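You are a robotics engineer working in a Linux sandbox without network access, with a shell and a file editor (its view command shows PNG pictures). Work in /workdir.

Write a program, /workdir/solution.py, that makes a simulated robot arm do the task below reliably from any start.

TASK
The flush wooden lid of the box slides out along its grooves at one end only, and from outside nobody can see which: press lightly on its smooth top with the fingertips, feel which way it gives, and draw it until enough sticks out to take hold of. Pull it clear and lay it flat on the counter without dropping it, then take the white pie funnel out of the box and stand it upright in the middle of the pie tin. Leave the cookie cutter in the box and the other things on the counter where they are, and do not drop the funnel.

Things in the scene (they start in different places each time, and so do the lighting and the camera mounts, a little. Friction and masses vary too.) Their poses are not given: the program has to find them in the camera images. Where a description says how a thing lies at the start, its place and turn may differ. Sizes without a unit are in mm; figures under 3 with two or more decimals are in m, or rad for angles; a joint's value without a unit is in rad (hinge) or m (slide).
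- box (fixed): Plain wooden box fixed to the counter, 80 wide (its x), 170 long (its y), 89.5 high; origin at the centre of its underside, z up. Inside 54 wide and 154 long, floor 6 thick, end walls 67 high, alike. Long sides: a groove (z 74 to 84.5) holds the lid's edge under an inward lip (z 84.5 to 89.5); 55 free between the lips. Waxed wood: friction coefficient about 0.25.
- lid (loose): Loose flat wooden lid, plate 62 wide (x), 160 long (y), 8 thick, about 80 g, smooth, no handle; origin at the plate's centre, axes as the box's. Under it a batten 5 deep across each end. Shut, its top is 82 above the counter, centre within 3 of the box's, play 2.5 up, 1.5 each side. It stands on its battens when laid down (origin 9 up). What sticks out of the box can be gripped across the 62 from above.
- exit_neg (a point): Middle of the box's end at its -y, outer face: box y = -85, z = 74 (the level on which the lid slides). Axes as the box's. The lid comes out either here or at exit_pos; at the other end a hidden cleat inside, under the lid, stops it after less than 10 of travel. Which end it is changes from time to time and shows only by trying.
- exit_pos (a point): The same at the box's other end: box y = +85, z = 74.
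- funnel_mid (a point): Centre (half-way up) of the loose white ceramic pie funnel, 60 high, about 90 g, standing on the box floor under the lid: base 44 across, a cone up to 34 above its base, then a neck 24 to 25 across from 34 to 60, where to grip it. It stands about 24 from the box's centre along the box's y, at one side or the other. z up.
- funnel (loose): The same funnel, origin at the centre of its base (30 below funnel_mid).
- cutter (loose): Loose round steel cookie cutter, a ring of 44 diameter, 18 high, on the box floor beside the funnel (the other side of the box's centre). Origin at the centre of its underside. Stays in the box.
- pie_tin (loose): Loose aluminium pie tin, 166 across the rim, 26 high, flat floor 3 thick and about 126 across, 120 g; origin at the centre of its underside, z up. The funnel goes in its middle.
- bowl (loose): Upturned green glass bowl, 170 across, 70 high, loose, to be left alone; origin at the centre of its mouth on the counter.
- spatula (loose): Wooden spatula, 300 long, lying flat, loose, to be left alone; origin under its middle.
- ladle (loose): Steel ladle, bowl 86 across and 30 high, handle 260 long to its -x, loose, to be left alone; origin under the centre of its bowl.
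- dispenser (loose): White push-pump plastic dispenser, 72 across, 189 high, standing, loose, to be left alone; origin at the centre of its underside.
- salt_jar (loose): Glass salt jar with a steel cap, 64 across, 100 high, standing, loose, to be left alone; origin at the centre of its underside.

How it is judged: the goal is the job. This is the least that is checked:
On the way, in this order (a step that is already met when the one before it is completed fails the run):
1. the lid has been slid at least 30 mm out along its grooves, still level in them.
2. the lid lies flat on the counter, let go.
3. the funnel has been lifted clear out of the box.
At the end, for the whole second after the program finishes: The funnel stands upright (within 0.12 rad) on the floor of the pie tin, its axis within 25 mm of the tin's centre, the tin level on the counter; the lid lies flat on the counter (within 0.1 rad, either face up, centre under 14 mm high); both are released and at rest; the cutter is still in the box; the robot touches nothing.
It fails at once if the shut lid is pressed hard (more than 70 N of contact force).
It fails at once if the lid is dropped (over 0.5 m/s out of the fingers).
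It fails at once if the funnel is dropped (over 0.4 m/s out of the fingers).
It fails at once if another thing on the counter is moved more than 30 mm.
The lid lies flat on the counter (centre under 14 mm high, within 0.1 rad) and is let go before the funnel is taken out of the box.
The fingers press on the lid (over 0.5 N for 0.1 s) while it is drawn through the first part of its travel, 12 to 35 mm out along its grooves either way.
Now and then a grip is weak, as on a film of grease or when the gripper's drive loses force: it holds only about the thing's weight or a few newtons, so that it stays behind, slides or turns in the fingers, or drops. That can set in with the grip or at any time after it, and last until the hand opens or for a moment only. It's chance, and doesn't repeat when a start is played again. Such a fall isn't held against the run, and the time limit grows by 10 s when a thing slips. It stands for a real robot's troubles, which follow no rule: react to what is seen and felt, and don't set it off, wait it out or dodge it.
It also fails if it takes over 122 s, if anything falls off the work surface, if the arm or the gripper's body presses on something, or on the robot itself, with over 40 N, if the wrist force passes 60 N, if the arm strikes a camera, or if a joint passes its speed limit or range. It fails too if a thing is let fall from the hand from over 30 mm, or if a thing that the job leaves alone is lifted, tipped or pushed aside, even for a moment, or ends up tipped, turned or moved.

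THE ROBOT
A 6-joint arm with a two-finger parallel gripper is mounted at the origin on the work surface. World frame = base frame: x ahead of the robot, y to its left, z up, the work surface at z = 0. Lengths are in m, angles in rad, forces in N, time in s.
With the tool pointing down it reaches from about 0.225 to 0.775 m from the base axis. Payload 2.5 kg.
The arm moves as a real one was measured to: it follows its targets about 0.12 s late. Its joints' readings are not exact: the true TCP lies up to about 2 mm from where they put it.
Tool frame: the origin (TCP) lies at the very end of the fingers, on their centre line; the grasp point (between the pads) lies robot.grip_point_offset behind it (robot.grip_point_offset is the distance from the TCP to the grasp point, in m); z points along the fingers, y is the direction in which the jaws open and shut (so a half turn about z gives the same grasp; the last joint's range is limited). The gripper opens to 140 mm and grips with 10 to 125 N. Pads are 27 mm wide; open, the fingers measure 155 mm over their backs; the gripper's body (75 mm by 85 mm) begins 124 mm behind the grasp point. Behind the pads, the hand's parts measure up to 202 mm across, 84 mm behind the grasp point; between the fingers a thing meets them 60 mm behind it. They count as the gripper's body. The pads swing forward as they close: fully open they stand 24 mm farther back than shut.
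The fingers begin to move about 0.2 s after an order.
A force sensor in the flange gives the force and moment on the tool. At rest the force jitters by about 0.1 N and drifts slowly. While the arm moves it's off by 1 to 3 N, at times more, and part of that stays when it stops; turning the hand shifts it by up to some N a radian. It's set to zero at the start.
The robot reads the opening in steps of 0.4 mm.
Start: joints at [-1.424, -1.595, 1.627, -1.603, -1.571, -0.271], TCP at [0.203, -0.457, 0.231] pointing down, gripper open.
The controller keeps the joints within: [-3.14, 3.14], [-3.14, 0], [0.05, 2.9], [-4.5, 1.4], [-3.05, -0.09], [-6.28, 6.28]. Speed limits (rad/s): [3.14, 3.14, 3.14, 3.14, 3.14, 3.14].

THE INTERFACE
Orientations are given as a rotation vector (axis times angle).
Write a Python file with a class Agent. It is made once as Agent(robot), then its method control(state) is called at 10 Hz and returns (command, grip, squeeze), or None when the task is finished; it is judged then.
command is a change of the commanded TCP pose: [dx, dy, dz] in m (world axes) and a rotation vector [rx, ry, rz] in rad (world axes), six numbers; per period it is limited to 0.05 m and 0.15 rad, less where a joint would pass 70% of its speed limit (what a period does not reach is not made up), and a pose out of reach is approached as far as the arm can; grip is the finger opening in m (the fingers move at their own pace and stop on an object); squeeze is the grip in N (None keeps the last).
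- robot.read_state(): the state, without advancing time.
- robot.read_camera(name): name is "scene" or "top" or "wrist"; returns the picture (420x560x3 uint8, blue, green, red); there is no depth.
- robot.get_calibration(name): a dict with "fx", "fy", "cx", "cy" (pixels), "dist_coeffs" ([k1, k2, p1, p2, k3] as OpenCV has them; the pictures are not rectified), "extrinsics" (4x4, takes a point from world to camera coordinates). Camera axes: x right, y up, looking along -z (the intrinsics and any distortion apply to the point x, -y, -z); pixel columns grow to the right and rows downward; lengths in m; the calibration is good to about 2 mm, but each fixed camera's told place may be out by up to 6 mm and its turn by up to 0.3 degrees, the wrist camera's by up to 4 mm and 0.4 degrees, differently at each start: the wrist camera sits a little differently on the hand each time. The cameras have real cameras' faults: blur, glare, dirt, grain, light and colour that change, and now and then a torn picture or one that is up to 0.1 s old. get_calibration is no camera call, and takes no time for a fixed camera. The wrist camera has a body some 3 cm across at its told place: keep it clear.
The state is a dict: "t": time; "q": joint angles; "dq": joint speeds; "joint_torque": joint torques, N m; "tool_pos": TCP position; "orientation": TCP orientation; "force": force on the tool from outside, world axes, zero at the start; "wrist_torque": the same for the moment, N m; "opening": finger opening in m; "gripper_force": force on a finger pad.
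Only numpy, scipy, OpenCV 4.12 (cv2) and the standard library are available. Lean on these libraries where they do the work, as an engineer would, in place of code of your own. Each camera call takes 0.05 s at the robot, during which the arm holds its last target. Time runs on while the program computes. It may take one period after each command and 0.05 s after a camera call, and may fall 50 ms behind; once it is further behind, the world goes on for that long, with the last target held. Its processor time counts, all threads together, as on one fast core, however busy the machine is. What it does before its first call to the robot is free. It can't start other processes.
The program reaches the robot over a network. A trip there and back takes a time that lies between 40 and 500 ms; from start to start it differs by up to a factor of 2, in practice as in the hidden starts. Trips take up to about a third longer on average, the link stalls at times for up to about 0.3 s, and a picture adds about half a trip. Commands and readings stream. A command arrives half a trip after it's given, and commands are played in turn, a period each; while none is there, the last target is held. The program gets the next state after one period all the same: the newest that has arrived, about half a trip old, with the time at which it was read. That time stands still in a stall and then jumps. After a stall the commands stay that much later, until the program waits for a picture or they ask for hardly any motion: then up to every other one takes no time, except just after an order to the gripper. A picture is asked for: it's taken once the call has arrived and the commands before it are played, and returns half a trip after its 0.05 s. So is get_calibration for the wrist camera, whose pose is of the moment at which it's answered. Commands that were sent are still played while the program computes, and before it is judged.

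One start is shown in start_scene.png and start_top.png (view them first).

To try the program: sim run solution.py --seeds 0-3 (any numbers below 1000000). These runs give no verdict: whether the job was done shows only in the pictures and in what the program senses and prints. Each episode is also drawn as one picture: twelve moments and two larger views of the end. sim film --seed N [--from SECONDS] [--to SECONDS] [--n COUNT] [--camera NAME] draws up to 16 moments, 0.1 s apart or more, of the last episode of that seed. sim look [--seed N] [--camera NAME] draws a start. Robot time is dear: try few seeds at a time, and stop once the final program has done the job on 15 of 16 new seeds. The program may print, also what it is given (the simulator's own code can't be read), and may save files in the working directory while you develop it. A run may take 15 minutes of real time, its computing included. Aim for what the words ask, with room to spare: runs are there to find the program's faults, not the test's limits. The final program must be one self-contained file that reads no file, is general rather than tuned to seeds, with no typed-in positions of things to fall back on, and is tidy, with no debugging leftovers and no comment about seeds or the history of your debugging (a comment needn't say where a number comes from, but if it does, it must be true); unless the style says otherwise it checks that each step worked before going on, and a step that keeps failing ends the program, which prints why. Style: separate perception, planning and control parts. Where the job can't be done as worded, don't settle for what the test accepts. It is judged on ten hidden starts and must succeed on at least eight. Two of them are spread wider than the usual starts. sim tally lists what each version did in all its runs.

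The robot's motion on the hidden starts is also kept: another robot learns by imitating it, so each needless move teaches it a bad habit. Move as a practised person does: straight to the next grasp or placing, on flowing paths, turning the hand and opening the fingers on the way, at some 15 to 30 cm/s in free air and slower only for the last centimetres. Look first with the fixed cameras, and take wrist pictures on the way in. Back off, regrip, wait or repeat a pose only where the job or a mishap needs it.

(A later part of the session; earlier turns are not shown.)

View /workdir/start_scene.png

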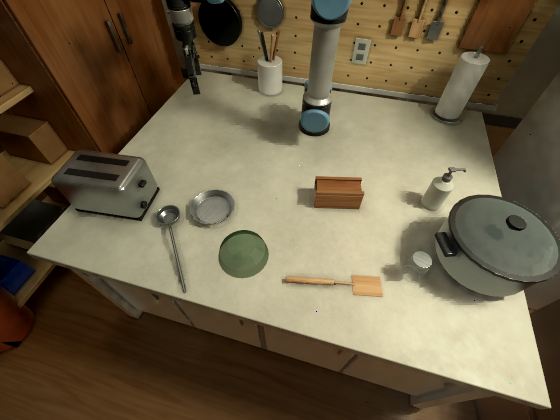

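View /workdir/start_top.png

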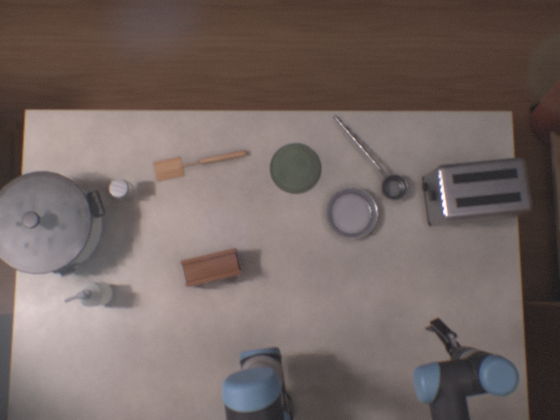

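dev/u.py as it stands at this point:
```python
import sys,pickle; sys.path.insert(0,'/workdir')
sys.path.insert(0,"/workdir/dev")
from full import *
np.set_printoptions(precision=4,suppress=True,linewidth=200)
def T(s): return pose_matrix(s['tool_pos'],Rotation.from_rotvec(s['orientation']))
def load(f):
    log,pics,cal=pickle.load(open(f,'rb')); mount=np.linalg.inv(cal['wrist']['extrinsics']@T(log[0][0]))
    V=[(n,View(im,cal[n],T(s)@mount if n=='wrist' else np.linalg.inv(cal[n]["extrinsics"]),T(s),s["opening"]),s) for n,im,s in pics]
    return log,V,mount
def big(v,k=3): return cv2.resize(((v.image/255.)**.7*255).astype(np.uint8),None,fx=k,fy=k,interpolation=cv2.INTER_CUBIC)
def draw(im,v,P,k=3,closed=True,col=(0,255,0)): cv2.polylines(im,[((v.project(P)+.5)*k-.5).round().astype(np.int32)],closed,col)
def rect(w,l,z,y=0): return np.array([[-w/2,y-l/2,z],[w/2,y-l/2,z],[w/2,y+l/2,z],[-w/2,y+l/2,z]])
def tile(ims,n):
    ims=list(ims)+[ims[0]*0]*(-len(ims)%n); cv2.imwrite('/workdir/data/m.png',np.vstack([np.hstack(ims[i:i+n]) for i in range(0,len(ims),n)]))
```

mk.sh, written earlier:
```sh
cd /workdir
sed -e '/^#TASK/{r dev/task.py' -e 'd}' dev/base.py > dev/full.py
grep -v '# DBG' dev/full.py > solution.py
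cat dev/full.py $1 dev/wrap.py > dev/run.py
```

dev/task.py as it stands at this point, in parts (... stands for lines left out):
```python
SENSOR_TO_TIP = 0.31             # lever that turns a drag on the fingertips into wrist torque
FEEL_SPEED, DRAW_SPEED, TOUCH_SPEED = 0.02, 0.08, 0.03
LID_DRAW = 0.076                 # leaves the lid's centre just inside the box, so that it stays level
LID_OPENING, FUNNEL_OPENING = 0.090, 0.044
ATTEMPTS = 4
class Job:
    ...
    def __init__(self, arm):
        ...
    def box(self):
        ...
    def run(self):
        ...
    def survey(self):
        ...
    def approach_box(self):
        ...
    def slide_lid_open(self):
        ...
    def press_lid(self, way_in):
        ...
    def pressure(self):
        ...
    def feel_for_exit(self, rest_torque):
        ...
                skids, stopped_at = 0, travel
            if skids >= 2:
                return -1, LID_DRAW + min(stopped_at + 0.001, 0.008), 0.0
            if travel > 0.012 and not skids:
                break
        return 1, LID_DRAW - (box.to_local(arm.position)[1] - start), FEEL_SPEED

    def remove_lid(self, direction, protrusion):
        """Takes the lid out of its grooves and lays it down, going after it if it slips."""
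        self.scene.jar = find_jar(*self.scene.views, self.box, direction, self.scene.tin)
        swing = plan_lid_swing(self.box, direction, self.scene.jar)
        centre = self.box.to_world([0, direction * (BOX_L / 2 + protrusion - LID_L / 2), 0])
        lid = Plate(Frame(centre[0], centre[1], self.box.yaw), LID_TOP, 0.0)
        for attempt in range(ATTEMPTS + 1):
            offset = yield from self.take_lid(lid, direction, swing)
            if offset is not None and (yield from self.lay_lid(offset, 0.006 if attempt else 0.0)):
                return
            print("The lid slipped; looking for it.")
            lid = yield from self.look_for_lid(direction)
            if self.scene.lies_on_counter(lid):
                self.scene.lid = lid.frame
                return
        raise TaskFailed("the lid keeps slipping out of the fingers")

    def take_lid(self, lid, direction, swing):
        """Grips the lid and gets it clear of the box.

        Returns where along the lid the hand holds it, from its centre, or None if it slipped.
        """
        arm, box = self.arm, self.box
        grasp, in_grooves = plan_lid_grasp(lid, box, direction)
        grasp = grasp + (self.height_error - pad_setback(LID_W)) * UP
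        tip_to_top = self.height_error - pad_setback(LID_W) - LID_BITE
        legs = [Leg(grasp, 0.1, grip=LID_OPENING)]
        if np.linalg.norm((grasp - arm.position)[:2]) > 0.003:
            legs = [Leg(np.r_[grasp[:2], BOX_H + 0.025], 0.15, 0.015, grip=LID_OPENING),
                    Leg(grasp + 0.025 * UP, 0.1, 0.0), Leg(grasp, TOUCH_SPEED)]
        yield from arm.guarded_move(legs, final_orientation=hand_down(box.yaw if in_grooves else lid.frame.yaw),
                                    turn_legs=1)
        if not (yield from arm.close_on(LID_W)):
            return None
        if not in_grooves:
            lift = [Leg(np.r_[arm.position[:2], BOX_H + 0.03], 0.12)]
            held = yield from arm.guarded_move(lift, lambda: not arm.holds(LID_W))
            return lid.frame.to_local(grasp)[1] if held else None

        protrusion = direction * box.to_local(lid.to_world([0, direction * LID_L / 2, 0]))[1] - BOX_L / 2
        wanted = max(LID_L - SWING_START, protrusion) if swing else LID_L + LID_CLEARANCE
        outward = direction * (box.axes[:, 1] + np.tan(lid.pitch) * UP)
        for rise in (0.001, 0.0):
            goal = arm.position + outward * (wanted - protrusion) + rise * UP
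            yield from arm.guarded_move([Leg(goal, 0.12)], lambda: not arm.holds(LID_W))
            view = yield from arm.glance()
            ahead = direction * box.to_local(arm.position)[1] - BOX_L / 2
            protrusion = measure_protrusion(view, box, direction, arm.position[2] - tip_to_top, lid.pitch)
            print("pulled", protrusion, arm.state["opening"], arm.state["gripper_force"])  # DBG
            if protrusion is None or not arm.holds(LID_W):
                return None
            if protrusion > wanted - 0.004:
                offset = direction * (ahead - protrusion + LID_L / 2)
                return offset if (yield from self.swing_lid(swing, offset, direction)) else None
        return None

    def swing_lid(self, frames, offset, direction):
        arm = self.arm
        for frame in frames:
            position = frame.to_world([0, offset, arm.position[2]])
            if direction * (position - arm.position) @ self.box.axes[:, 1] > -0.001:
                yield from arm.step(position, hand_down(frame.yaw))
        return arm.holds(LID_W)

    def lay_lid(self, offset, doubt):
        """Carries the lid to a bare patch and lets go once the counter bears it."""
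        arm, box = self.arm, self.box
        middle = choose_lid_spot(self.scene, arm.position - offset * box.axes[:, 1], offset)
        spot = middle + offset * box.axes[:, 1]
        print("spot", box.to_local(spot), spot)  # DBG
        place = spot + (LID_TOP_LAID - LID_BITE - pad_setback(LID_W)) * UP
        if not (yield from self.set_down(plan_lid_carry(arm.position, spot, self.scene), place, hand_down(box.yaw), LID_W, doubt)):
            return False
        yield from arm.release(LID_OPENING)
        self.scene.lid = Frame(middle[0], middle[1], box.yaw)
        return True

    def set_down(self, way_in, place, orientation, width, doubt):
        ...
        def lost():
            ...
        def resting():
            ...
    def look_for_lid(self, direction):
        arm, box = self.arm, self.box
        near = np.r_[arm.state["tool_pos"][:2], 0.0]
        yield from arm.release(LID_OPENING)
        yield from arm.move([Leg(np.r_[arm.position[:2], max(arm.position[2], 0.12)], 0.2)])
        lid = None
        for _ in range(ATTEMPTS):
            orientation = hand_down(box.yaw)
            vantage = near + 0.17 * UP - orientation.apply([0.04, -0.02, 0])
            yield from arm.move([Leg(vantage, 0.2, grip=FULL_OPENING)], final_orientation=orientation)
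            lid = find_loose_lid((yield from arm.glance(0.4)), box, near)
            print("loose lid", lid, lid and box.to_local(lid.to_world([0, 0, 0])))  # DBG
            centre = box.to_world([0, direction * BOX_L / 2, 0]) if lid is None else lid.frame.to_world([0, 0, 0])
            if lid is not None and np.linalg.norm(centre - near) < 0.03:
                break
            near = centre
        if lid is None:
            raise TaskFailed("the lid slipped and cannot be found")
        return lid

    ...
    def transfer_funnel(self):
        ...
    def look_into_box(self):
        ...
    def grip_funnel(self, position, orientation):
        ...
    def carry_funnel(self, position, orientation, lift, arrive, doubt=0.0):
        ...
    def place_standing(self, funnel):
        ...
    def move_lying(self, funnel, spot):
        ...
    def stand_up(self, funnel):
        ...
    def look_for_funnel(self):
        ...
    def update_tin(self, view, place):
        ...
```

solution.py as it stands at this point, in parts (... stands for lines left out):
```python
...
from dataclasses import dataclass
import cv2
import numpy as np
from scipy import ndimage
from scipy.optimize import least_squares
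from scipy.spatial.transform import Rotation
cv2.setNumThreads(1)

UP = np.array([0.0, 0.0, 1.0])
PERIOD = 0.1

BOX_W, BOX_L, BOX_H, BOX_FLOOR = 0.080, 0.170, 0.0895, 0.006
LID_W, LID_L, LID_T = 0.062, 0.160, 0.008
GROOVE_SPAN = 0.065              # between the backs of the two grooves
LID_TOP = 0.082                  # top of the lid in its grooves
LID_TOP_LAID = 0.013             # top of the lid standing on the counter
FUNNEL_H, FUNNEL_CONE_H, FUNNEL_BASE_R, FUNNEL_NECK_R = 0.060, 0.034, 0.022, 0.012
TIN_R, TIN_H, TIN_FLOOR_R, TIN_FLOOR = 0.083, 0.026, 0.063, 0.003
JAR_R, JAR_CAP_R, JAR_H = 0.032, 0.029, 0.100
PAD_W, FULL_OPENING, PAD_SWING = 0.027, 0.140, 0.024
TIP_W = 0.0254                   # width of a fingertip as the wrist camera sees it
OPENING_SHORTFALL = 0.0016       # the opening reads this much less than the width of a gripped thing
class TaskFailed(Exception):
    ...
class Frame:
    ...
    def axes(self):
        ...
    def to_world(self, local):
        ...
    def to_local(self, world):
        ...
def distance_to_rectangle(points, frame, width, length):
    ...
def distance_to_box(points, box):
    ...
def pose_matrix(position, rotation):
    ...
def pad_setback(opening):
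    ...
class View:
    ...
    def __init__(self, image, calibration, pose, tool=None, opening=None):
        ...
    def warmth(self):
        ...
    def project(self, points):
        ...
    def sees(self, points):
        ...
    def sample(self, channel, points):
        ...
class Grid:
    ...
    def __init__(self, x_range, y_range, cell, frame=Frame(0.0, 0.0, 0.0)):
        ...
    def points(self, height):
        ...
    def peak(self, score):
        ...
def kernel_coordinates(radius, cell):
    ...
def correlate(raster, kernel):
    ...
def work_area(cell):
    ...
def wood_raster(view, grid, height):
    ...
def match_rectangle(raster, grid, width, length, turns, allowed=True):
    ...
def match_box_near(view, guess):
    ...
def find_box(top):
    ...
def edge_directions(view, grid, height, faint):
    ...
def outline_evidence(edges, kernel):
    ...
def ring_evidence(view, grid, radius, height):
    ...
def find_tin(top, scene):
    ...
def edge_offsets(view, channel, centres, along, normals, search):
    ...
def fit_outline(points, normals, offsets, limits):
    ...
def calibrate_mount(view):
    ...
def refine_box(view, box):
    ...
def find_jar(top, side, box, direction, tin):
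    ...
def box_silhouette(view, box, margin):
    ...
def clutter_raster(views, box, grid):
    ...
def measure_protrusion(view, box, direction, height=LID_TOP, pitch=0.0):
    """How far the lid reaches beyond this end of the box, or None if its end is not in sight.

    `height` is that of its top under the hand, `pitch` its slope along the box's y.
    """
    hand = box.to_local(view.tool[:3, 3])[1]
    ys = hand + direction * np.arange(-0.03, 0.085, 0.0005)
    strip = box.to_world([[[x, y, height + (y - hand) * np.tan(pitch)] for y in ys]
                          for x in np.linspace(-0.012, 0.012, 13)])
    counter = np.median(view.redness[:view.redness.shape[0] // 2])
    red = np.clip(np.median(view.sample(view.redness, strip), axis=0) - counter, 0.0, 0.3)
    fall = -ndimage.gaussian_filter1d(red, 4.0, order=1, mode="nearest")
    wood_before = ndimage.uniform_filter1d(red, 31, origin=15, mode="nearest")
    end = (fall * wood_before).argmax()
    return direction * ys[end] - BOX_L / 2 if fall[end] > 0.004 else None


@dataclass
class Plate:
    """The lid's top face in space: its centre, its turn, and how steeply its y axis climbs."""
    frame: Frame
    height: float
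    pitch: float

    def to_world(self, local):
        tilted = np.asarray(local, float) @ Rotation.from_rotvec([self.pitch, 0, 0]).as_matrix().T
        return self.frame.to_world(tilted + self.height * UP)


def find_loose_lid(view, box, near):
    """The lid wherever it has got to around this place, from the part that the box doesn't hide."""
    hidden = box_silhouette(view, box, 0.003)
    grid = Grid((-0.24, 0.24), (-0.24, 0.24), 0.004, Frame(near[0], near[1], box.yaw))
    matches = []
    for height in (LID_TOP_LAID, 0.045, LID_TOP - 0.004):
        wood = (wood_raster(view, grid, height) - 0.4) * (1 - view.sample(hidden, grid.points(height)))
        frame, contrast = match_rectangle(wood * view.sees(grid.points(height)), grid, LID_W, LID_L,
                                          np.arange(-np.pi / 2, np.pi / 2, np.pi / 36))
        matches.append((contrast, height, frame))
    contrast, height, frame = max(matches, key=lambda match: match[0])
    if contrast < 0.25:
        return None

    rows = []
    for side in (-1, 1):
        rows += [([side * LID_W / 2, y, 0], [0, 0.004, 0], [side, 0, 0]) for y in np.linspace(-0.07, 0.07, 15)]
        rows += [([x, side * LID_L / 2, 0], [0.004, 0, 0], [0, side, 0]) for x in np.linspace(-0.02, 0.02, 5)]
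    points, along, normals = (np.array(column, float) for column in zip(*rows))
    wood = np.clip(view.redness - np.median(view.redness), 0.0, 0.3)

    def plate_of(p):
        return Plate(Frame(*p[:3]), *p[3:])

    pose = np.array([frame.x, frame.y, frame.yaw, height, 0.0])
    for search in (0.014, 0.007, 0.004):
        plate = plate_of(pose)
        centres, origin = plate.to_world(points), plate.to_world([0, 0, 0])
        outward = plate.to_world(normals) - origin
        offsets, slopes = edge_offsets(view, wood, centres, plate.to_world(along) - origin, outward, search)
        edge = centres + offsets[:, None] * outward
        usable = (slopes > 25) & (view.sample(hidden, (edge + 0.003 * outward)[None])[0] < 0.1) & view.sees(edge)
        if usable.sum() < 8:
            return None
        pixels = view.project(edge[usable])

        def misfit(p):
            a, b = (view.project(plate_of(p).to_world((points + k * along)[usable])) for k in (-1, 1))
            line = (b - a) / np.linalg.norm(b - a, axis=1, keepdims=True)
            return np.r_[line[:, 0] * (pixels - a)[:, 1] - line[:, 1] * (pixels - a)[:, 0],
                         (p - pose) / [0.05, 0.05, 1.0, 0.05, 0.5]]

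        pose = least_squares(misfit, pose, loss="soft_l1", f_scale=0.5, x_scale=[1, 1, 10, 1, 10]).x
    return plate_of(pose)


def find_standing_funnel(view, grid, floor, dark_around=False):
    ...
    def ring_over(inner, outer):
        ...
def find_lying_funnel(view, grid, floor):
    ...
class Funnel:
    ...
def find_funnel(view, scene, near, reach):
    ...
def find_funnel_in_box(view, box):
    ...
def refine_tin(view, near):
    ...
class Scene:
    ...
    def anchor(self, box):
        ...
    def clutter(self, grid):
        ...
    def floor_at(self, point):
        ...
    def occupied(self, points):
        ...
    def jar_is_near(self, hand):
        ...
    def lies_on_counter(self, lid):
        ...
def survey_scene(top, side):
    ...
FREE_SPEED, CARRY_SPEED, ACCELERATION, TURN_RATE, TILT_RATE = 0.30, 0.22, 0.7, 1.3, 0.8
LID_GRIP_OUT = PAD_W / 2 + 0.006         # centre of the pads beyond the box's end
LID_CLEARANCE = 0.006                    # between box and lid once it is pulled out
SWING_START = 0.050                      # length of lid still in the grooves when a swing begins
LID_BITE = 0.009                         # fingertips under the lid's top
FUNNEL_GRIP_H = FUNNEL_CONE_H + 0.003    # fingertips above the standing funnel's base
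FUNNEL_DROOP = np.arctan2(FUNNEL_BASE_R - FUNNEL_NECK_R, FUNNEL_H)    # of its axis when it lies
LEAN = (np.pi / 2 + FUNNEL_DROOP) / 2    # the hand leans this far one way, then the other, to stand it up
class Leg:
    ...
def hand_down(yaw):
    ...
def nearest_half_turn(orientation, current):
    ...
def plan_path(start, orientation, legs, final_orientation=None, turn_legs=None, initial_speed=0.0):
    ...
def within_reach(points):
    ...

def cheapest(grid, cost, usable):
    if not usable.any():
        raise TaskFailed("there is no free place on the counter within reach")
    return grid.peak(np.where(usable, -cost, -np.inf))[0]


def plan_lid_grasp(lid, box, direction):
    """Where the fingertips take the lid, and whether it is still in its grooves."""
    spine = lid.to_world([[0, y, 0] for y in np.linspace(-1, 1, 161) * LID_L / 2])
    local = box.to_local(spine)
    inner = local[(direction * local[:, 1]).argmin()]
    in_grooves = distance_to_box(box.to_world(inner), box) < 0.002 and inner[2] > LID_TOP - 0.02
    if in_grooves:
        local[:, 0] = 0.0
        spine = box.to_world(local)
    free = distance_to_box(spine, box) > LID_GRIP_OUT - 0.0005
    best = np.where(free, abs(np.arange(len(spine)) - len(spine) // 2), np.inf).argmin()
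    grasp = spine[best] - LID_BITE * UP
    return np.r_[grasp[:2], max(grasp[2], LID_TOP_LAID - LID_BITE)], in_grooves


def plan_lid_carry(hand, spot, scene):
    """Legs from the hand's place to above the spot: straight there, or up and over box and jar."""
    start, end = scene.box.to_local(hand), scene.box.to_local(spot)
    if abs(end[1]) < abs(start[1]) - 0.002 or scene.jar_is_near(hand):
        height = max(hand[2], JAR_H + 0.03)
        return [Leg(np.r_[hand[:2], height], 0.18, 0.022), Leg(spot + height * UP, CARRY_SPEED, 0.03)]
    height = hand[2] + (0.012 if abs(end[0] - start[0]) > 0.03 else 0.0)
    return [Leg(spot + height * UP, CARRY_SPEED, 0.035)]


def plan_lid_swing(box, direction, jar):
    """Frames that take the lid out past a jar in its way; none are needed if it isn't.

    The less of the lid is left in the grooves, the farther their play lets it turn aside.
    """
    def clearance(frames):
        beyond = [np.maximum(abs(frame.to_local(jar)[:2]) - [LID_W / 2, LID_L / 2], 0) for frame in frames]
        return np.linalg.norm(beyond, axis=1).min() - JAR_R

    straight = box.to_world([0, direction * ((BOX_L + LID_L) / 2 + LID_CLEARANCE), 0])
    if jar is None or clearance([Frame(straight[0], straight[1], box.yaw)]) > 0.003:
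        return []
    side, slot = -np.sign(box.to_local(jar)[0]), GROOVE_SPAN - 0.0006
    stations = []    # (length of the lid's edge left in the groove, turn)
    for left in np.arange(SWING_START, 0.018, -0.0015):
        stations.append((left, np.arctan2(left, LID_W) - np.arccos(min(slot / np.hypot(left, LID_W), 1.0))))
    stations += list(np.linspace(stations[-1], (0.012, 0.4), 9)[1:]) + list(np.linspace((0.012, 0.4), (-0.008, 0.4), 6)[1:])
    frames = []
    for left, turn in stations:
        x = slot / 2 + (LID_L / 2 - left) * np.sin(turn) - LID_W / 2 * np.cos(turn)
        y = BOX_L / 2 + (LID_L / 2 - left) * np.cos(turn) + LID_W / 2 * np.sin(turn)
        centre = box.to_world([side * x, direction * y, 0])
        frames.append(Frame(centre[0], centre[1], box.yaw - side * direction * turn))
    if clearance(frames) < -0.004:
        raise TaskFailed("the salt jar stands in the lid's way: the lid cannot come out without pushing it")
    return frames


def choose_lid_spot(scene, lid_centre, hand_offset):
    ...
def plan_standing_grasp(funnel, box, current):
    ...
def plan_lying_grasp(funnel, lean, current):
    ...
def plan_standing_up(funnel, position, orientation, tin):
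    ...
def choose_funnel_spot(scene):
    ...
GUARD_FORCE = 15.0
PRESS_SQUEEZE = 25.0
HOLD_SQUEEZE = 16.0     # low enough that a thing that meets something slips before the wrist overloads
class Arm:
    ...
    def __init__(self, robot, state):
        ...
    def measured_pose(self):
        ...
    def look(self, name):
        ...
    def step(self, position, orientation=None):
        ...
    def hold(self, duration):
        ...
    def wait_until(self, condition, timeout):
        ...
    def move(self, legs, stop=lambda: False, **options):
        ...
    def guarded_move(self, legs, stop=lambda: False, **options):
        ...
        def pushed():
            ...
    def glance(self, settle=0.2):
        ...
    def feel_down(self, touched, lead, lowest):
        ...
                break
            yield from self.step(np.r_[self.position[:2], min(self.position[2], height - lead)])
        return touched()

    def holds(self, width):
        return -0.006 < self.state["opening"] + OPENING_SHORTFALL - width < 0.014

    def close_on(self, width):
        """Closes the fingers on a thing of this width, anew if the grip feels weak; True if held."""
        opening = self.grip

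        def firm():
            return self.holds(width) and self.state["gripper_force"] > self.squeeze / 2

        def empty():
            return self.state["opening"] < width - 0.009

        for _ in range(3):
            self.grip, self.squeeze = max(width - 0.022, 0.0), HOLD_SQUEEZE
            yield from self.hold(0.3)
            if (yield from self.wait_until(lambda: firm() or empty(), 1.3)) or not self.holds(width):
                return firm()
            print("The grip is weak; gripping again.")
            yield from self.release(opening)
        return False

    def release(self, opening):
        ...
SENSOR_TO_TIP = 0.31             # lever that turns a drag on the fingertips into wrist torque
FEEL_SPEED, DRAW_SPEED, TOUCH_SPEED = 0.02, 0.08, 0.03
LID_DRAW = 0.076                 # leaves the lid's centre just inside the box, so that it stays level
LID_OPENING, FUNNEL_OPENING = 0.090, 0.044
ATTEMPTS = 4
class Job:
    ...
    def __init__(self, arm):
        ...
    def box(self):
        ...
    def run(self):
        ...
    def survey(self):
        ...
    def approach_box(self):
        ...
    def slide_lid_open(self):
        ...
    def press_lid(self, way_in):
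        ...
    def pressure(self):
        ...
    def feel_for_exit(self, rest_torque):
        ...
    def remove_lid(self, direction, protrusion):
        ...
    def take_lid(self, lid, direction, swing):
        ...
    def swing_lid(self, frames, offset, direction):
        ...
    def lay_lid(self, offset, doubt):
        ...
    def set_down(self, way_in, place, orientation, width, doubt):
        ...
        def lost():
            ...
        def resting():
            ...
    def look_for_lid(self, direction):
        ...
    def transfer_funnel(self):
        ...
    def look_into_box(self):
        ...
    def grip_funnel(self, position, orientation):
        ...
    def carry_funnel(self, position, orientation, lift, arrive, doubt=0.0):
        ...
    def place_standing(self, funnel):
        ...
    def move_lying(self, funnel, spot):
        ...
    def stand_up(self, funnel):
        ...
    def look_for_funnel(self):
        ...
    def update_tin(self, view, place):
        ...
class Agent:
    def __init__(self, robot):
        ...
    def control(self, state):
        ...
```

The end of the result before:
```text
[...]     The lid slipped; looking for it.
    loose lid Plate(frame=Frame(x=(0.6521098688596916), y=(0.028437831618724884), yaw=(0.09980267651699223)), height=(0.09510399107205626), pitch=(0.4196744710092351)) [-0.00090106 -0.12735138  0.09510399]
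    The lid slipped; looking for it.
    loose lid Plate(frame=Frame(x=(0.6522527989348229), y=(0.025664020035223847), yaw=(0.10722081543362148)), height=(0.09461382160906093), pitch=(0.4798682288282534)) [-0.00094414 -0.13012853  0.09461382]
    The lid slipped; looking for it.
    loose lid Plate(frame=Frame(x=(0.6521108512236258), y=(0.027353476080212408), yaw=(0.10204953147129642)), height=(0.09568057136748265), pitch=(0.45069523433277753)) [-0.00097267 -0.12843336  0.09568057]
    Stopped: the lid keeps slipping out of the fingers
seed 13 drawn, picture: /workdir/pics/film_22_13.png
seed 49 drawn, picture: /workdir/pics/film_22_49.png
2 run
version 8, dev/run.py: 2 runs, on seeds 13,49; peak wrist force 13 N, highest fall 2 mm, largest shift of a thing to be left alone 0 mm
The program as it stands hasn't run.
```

```bash
cd /workdir; cat > dev/g9.py <<'E'
from u import *
out=[]
for fn in sys.argv[1:]:
    log,V,m0=load(fn); sc=survey_scene(V[0][1],V[1][1]); v=V[2][1]; m=calibrate_mount(v)
    for n,w,_ in V:
        if n=='wrist': w.pose=w.tool@m
    b=refine_box(v,sc.box)
    for n,w,s in V[3:]:
        if s['opening']>.13 and abs(s['tool_pos'][2]-.17)<.002:
            p=find_loose_lid(w,b,s['tool_pos']+w.tool[:3,:3]@[.04,-.02,0]); im=big(w,2)
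            if p: draw(im,w,p.to_world(rect(LID_W,LID_L,0)),2); print(b.to_local(p.to_world([0,0,0])),round(p.frame.yaw-b.yaw,3),round(p.pitch,3))
            out.append(im[:760,300:860])
tile(out[:12],4)
E
python3 dev/g9.py data/r_392416.pkl data/r_661746.pkl
```

View /workdir/data/m.png

```text
survey 0.572 0.128 -0.11 0.78 [ 0.566 -0.349  0.   ] 0.64
[-0.0024 -0.1257  0.1016] 0.027 0.478
[-0.0007 -0.12    0.0843] 0.012 0.17
[-0.0009 -0.1506  0.0728] 0.007 0.313
[-0.0006 -0.1506  0.0717] 0.006 0.29
[-0.0009 -0.1508  0.0735] 0.009 0.301
[-0.0005 -0.1501  0.0714] 0.006 0.266
survey 0.642 0.15 0.06 0.79 [ 0.461 -0.431  0.   ] 0.64
[-0.0021 -0.1297  0.1103] 0.032 0.541
[-0.0014 -0.131   0.0996] 0.047 0.519
[-0.0009 -0.1266  0.0951] 0.03 0.411
[-0.0009 -0.1267  0.0951] 0.034 0.405
[-0.0011 -0.1301  0.0951] 0.042 0.48
[-0.0009 -0.128   0.0954] 0.034 0.44
```

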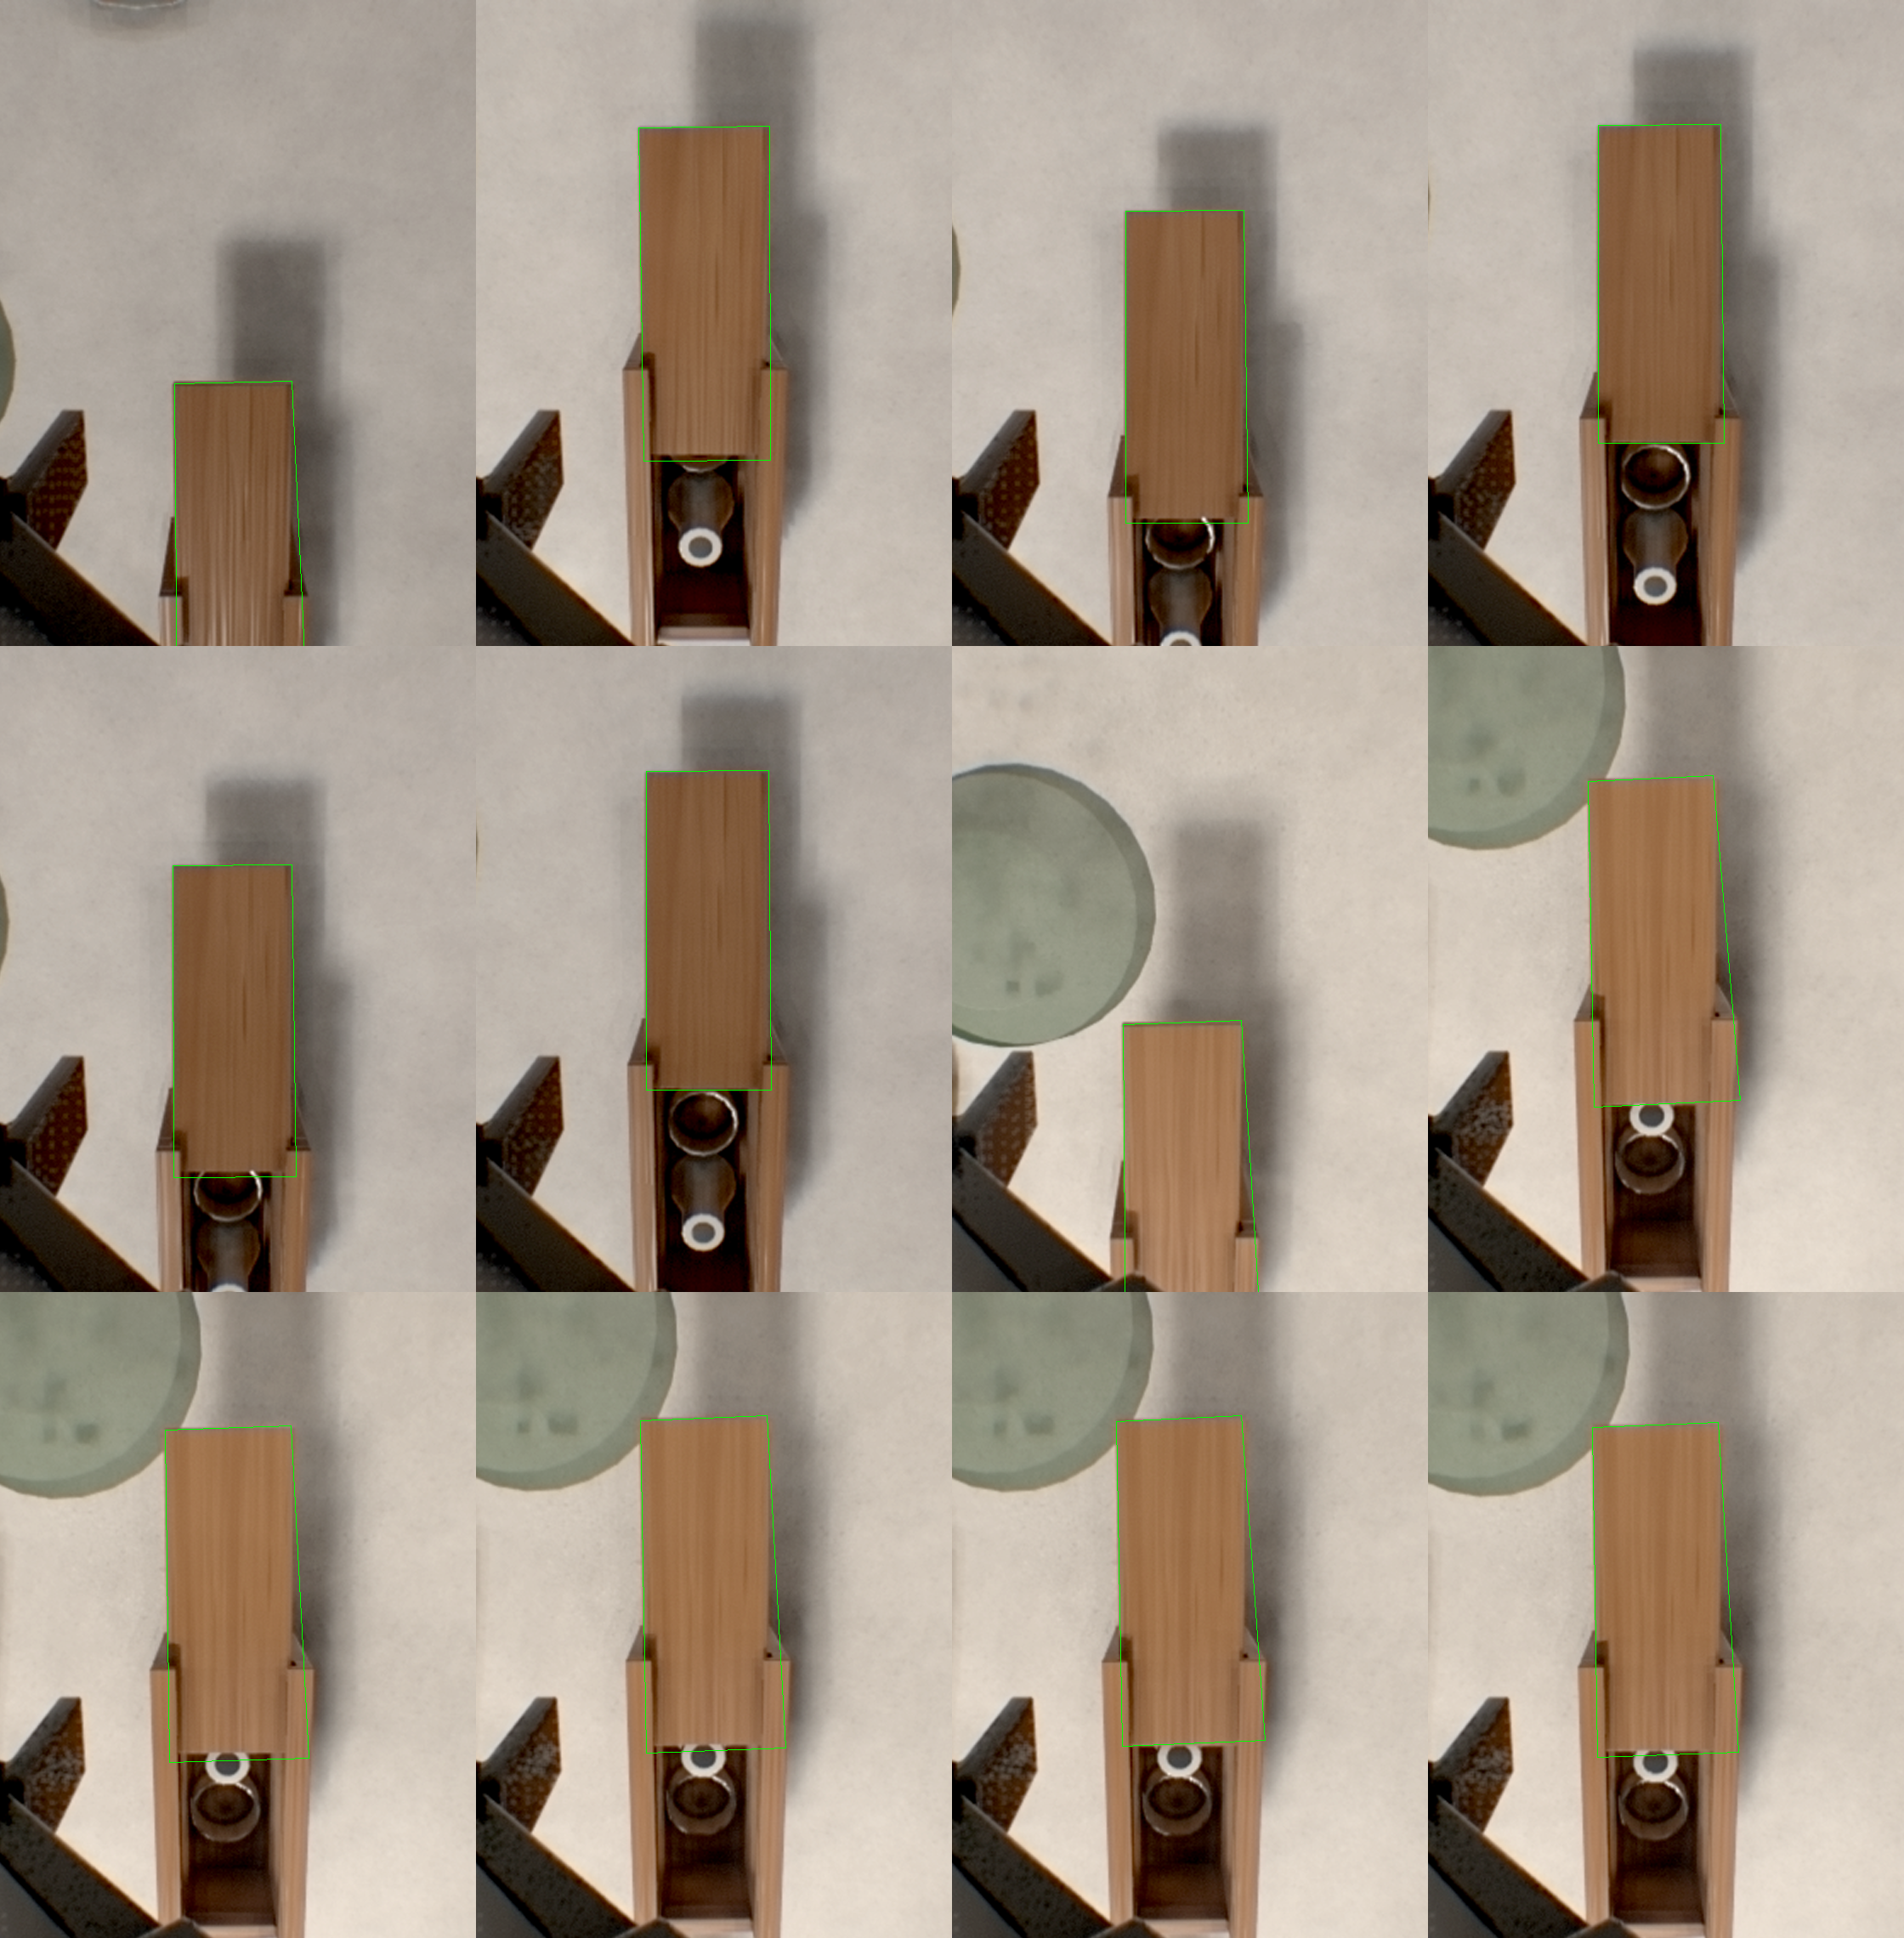

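```bash
cd /workdir; python3 - <<'E'
s=open('dev/base.py').read()
def rep(a,b):
    global s
    assert a in s,a
    s=s.replace(a,b)
rep('''def find_loose_lid(view, box, near):
    """The lid wherever it has got to around this place, from the part that the box doesn't hide."""
''','''def lid_in_grooves(box, direction, protrusion):
    """The lid sticking out this far.  Past its middle it sags until its rear end meets the lips."""
    left, sag = max(LID_L - protrusion, 0.008), 0.0
    if protrusion > LID_L / 2:
        sag = np.arcsin(GROOVE_H / np.hypot(left, LID_T)) - np.arctan2(LID_T, left)
    out = protrusion - LID_L / 2
    centre = box.to_world([0, direction * (BOX_L / 2 + out * np.cos(sag)), 0])
    return Plate(Frame(centre[0], centre[1], box.yaw), LID_TOP - out * np.sin(sag), -direction * sag, protrusion)


def find_lid(view, box, direction, near):
    """The lid after a slip: still in its grooves if that explains the picture, or else loose."""
    loose = find_loose_lid(view, box, near)
    if loose is None:
        return None
    front = [[side * LID_W / 2, direction * LID_L / 2, 0] for side in (-1, 1)]
    seen = view.project(loose.to_world(front))
    candidates = [lid_in_grooves(box, direction, protrusion) for protrusion in np.arange(0.04, LID_L - 0.008, 0.001)]
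    misfits = [np.linalg.norm(view.project(lid.to_world(front)) - seen, axis=1).max() for lid in candidates]
    print("groove misfit", round(min(misfits), 1))  # DBG
    return candidates[np.argmin(misfits)] if min(misfits) < 4.5 else loose


def find_loose_lid(view, box, near):
    """The lid in any pose around this place, from the part of its outline that is clear of the box."""
''')
rep("    pitch: float\n","    pitch: float\n    protrusion: float | None = None    # if it is in its grooves\n")
rep("GROOVE_SPAN = 0.065              # between the backs of the two grooves","GROOVE_SPAN, GROOVE_H = 0.065, 0.0105    # between the backs of the two grooves; their height")
rep("    wood = np.clip(view.redness - np.median(view.redness), 0.0, 0.3)\n","    wood = view.warmth()\n    wood /= np.median(view.sample(wood, frame.to_world([points * 0.6 + height * UP])))\n")
rep("(slopes > 25)","(slopes > 80)")
a=s.index('def plan_lid_grasp'); b=s.index('def plan_lid_carry')
s=s[:a]+'''def plan_lid_grasp(lid, box):
    """Where the fingertips take the lid: as near its middle as the box allows."""
    along = np.linspace(-1, 1, 161) * LID_L / 2
    spine = lid.to_world([[0, y, 0] for y in along])
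    free = distance_to_box(spine, box) > LID_GRIP_OUT - 0.0005
    grasp = spine[np.where(free, abs(along), np.inf).argmin()] - LID_BITE * UP
    return np.r_[grasp[:2], max(grasp[2], LID_TOP_LAID - LID_BITE)]


'''+s[b:]
rep("np.arange(SWING_START, 0.018, -0.0015)","np.r_[np.arange(SWING_START, 0.027, -0.003), np.arange(0.026, 0.018, -0.0015)]")
rep('''    def close_on(self, width):''','''    def holds_firmly(self, width):
        return self.holds(width) and self.state["gripper_force"] > self.squeeze / 2

    def close_on(self, width):''')
rep('''        def firm():
            return self.holds(width) and self.state["gripper_force"] > self.squeeze / 2

        def empty():
            return self.state["opening"] < width - 0.009
''','''        def decided():
            return self.holds_firmly(width) or self.state["opening"] < width - 0.009
''')
rep('''lambda: firm() or empty(), 1.3)) or not self.holds(width):
                return firm()''','''decided, 1.3)) or not self.holds(width):
                return self.holds_firmly(width)''')
open('dev/base.py','w').write(s)

s=open('dev/task.py').read()
a=s.index('    def remove_lid'); b=s.index('    def swing_lid')
s=s[:a]+'''    def remove_lid(self, direction, protrusion):
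        """Takes the lid out of its grooves and lays it down, going after it if it slips."""
        scene = self.scene
        scene.jar = find_jar(*scene.views, self.box, direction, scene.tin)
        swing = plan_lid_swing(self.box, direction, scene.jar)
        lid = lid_in_grooves(self.box, direction, protrusion)
        for attempt in range(ATTEMPTS + 1):
            offset, left = None, None
            if (yield from self.grip_lid(lid)):
                if lid.protrusion is None:
                    offset = yield from self.lift_lid(lid)
                else:
                    offset, left = yield from self.pull_lid(lid, direction, swing)
            if offset is not None and (yield from self.lay_lid(offset, 0.005 if attempt else 0.0)):
                return
            print("The lid slipped; taking it again.")
            yield from self.arm.release(LID_OPENING)
            lid = left or (yield from self.look_for_lid(direction))
            if scene.lies_on_counter(lid):
                scene.lid = lid.frame
                return
        raise TaskFailed("the lid keeps slipping out of the fingers")

    def grip_lid(self, lid):
        arm = self.arm
        grasp = plan_lid_grasp(lid, self.box) + (self.height_error - pad_setback(LID_W)) * UP
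        legs = [Leg(grasp, 0.1, grip=LID_OPENING)]
        if arm.position[2] > BOX_H + 0.02:
            legs = [Leg(np.r_[grasp[:2], BOX_H + 0.025], 0.15, 0.015, grip=LID_OPENING),
                    Leg(grasp + 0.025 * UP, 0.1, 0.0), Leg(grasp, TOUCH_SPEED)]
        yield from arm.guarded_move(legs, final_orientation=hand_down(lid.frame.yaw), turn_legs=1)
        return (yield from arm.close_on(LID_W))

    def lift_lid(self, lid):
        """Lifts a loose lid; returns where along it the hand is, from its centre, or None if lost."""
        arm = self.arm
        lift = [Leg(np.r_[arm.position[:2], JAR_H + 0.03], 0.12)]
        held = yield from arm.guarded_move(lift, lambda: not arm.holds(LID_W))
        return lid.frame.to_local(arm.position)[1] if held else None

    def pull_lid(self, lid, direction, swing):
        """Pulls the gripped lid out of its grooves, and sees whether it came along.

        Returns where along the lid the hand is, from its centre, or None if the lid slipped;
        and the lid if it is seen to be left in the grooves.
        """
        arm, box = self.arm, self.box
        protrusion = lid.protrusion
        wanted = max(LID_L - SWING_START, protrusion) if swing else LID_L + LID_CLEARANCE
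        outward = direction * (box.axes[:, 1] * np.cos(lid.pitch) + np.sin(lid.pitch) * UP)
        for rise, held in ((0.001, arm.holds_firmly), (0.0, arm.holds)):
            goal = arm.position + outward * (wanted - protrusion) + rise * UP
            yield from arm.guarded_move([Leg(goal, 0.12)], lambda: not held(LID_W))
            top = arm.position[2] - self.height_error + pad_setback(LID_W) + LID_BITE
            protrusion = measure_protrusion((yield from arm.glance()), box, direction, top, lid.pitch)
            print("pulled", protrusion, arm.state["opening"], arm.state["gripper_force"])  # DBG
            if protrusion is None or not arm.holds(LID_W):
                return None, None
            protrusion /= np.cos(lid.pitch)
            if protrusion > wanted - 0.004:
                offset = box.to_local(arm.position)[1] - direction * (BOX_L / 2 + protrusion - LID_L / 2)
                return offset if (yield from self.swing_lid(swing, offset, direction)) else None, None
            if protrusion < LID_L - 0.02 and not arm.holds_firmly(LID_W):
                return None, lid_in_grooves(box, direction, protrusion)
        return None, None

'''+s[b:]
rep('''        yield from arm.release(LID_OPENING)
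        yield from arm.move([Leg(np.r_[arm.position[:2], max(arm.position[2], 0.12)], 0.2)])
''','''        yield from arm.move([Leg(np.r_[arm.position[:2], max(arm.position[2], 0.12)], 0.2)])
''')
rep("find_loose_lid((yield from arm.glance(0.4)), box, near)","find_lid((yield from arm.glance(0.4)), box, direction, near)")
rep("np.linalg.norm(centre - near) < 0.03:","(lid.protrusion is not None or np.linalg.norm(centre - near) < 0.03):")
open('dev/task.py','w').write(s)
E
sh dev/mk.sh; sed -i 's/p=find_loose_lid(w,b,/p=find_lid(w,b,-1,/' dev/g9.py; python3 dev/g9.py data/r_392416.pkl data/r_661746.pkl;  sed 's/p=find_lid(w,b,-1,/p=find_loose_lid(w,b,/' dev/g9.py > dev/g10.py;  python3 dev/g10.py data/r_392416.pkl data/r_661746.pkl
cat > dev/mis.py <<'E'
_gm=Arm.guarded_move; _pull=Job.pull_lid; _lay=Job.lay_lid
def pull(self,lid,direction,swing):
    if not MODES or not isinstance(MODES[0],float): return (yield from _pull(self,lid,direction,swing))
    k=MODES.pop(0); done=[]
    def gm(s,legs,stop=lambda:False,**o):
        if not done:
            done.append(1); g=legs[0].goal; d=g-s.position; L=np.linalg.norm(d)
            yield from s.move([Leg(g-d/L*min(L,k+0.006),.1)]); s.grip=0.064; yield from s.hold(.6); stop=lambda:False
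        return (yield from _gm(s,legs,stop,**o))
    Arm.guarded_move=gm
    r=yield from _pull(self,lid,direction,swing); Arm.guarded_move=_gm; return r
def lay(self,offset,doubt):
    if not MODES: return (yield from _lay(self,offset,doubt))
    k=MODES.pop(0); a=self.arm; box=self.box; t=self.scene.tin
    if k=='tin':
        p=t+np.array([-0.03,0.125,0]); R=hand_down(0.25); z=0.027
    else:
        p=box.to_world([-0.15,0.0,0]); R=hand_down(box.yaw-0.5); z=0.003
    yield from a.move([Leg(np.r_[a.position[:2],.13],.2),Leg(p+UP*.13,.2),Leg(p+UP*.04,.15),Leg(p+UP*z,.03)],final_orientation=R,turn_legs=2)
    yield from a.hold(.4); yield from a.release(.08); yield from a.hold(.4)
    return False
Job.pull_lid=pull; Job.lay_lid=lay
def stop(self):
    yield from self.arm.move([Leg(self.arm.position+UP*.12,.2)])
Job.transfer_funnel=stop
E
(cat dev/mis.py; echo "MODES=[0.07,0.016,'tin','flat']") > dev/m1.py; sh dev/mk.sh dev/m1.py;  sim run dev/run.py --seeds 49,9 | sed 's/np.float64//g'; sim tally | tail -2
```

```text
survey 0.572 0.128 -0.11 0.78 [ 0.566 -0.349  0.   ] 0.64
groove misfit 1.0
[-0.     -0.1199  0.08  ] 0.0 0.056
groove misfit 1.0
[-0.     -0.118   0.0802] 0.0 0.053
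groove misfit 1.2
[-0.     -0.1481  0.0716] 0.0 0.164
groove misfit 1.7
[ 0.     -0.1464  0.0731] 0.0 0.144
groove misfit 1.5
[ 0.     -0.149   0.0706] 0.0 0.176
groove misfit 1.7
[ 0.     -0.1464  0.0731] 0.0 0.144
survey 0.642 0.15 0.06 0.79 [ 0.461 -0.431  0.   ] 0.64
groove misfit 2.7
[ 0.     -0.1209  0.0799] 0.0 0.057
groove misfit 1.3
[-0.     -0.1189  0.0801] 0.0 0.055
groove misfit 5.2
[-0.0007 -0.132   0.0973] 0.043 0.546
groove misfit 5.1
[-0.0008 -0.1313  0.0975] 0.043 0.522
groove misfit 5.3
[-0.0008 -0.1321  0.097 ] 0.044 0.543
groove misfit 5.3
[-0.0008 -0.1324  0.0972] 0.044 0.547
survey 0.572 0.128 -0.11 0.78 [ 0.566 -0.349  0.   ] 0.64
[-0.0003 -0.119   0.0811] -0.002 0.146
[ 0.     -0.1185  0.0795] 0.005 0.091
[-0.0002 -0.1488  0.0676] 0.002 0.234
[ 0.0001 -0.1483  0.0674] 0.0 0.216
[-0.0002 -0.1496  0.0687] 0.006 0.259
[ 0.0001 -0.1484  0.0675] 0.002 0.21
survey 0.642 0.15 0.06 0.79 [ 0.461 -0.431  0.   ] 0.64
[-0.0019 -0.1325  0.1115] 0.045 0.644
[ 0.0003 -0.1196  0.085 ] 0.007 0.142
[-0.0007 -0.132   0.0973] 0.043 0.546
[-0.0008 -0.1313  0.0975] 0.043 0.522
[-0.0008 -0.1321  0.097 ] 0.044 0.543
[-0.0008 -0.1324  0.0972] 0.044 0.547
seed 49: ran (52.21 s, 0.7 s of it while the program computed)
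  peaks (forces smoothed over 0.04 s; joint_speed as a share of its limit): {'wrist_N': 23.08, 'joint_speed': 0.37}
  printed:
    survey 0.642 0.15 0.06 0.79 [ 0.461 -0.431  0.   ] 0.64
    /workdir/data/r_661746.pkl
    1.3:0.28/6 3.3:0.27/6 5.0:0.48/6 6.9:0.48/6 protrusion -1 0.068
    jar [ 0.108 -0.252  0.   ] 0.24
    pulled 0.09447765468783574 0.064156 0.0
    The lid slipped; taking it again.
    pulled 0.14089851164783468 0.064156 0.0
    pulled 0.14289965326854753 0.064156 0.0
    The lid slipped; taking it again.
    groove misfit 1.1
    loose lid Plate(frame=Frame(x=(0.6540939391837658), y=(0.012325795063389322), yaw=(0.06699105252648391)), height=(0.07480860471591325), pitch=(0.12219190044455108), protrusion=(0.1390000000000001)) [ 1.22107346e-17 -1.43560087e-01  7.48086047e-02]
    pulled 0.1658179039890843 0.060799 21.25263512134552
    The lid slipped; taking it again.
    groove misfit 355.8
    loose lid Plate(frame=Frame(x=(0.43105913330754136), y=(-0.29807026774397005), yaw=(0.2846315375010203)), height=(0.03078404276793299), pitch=(-0.22655450767403856), protrusion=None) [-0.24331273 -0.43832975  0.03078404]
    The lid slipped; taking it again.
    groove misfit 254.4
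    loose lid Plate(frame=Frame(x=(0.4977270099932399), y=(0.14620895064363518), yaw=(-0.42616845830187083)), height=(0.020048228352481726), pitch=(-0.07562560279891238), protrusion=None) [-0.14705392  0.00049011  0.02004823]
    spot [-0.165  0.005  0.   ] [0.47951929 0.1495074  0.        ]
    set down True False 6.9 [-3.3  0.  11.5] 49.4667
    Done: the lid lies on the counter and the funnel stands in the tin.
seed 9: ran (50.43 s, 1.04 s of it while the program computed)
  peaks (forces smoothed over 0.04 s; joint_speed as a share of its limit): {'wrist_N': 22.46, 'joint_speed': 0.33}
  printed:
    survey 0.61 0.122 0.13 0.78 [ 0.476 -0.265  0.   ] 0.67
    /workdir/data/r_742616.pkl
    2.2:0.30/7 3.9:0.30/7 6.0:0.30/7 7.8:0.30/7 10.0:0.30/7 12.0:0.30/7 13.8:0.30/7 protrusion 1 0.065
    jar [0.1   0.328 0.   ] 0.4
    pulled None 0.064156 0.0
    The lid slipped; taking it again.
    groove misfit 450.8
    loose lid Plate(frame=Frame(x=(0.7498794253905866), y=(0.2998726135825749), yaw=(-0.9425097228899142)), height=(0.13965638270046052), pitch=(1.260280405324115), protrusion=None) [0.16916836 0.15371706 0.13965638]
    groove misfit 74.2
    loose lid Plate(frame=Frame(x=(0.5118506536691135), y=(0.26770697467382565), yaw=(-1.4423662883668151)), height=(0.012755971944314874), pitch=(0.10203765778453608), protrusion=None) [-0.07101328  0.15597648  0.01275597]
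    groove misfit 1.4
    loose lid Plate(frame=Frame(x=(0.5907233275209608), y=(0.21851312389986655), yaw=(0.14372660486905514)), height=(0.08160060834624878), pitch=(-0.03631631441080296), protrusion=(0.09100000000000005)) [3.67127195e-17 9.59927470e-02 8.16006083e-02]
    pulled 0.12791134097236806 0.064156 0.0
    The lid slipped; taking it again.
    pulled 0.1641959721199579 0.060426 19.969052374362946
    The lid slipped; taking it again.
    groove misfit 330.3
    loose lid Plate(frame=Frame(x=(0.43689290432536376), y=(-0.12414086402922464), yaw=(0.24835663971457353)), height=(0.03182865813281017), pitch=(-0.2232102018860582), protrusion=None) [-0.20132341 -0.22109469  0.03182866]
    The lid slipped; taking it again.
    groove misfit 160.6
    loose lid Plate(frame=Frame(x=(0.4577657294166675), y=(0.10255403380516744), yaw=(-0.35787441759080085)), height=(0.016154362006324592), pitch=(-0.002336721742488949), protrusion=None) [-0.14819577  0.00027312  0.01615436]
    Done: the lid lies on the counter and the funnel stands in the tin.
seed 9 drawn, picture: /workdir/pics/film_24_9.png
seed 49 drawn, picture: /workdir/pics/film_24_49.png
2 run
version 9, dev/run.py: 2 runs, on seeds 9,49; peak wrist force 23 N, highest fall 5 mm, largest shift of a thing to be left alone 0 mm
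The program as it stands hasn't run.
```

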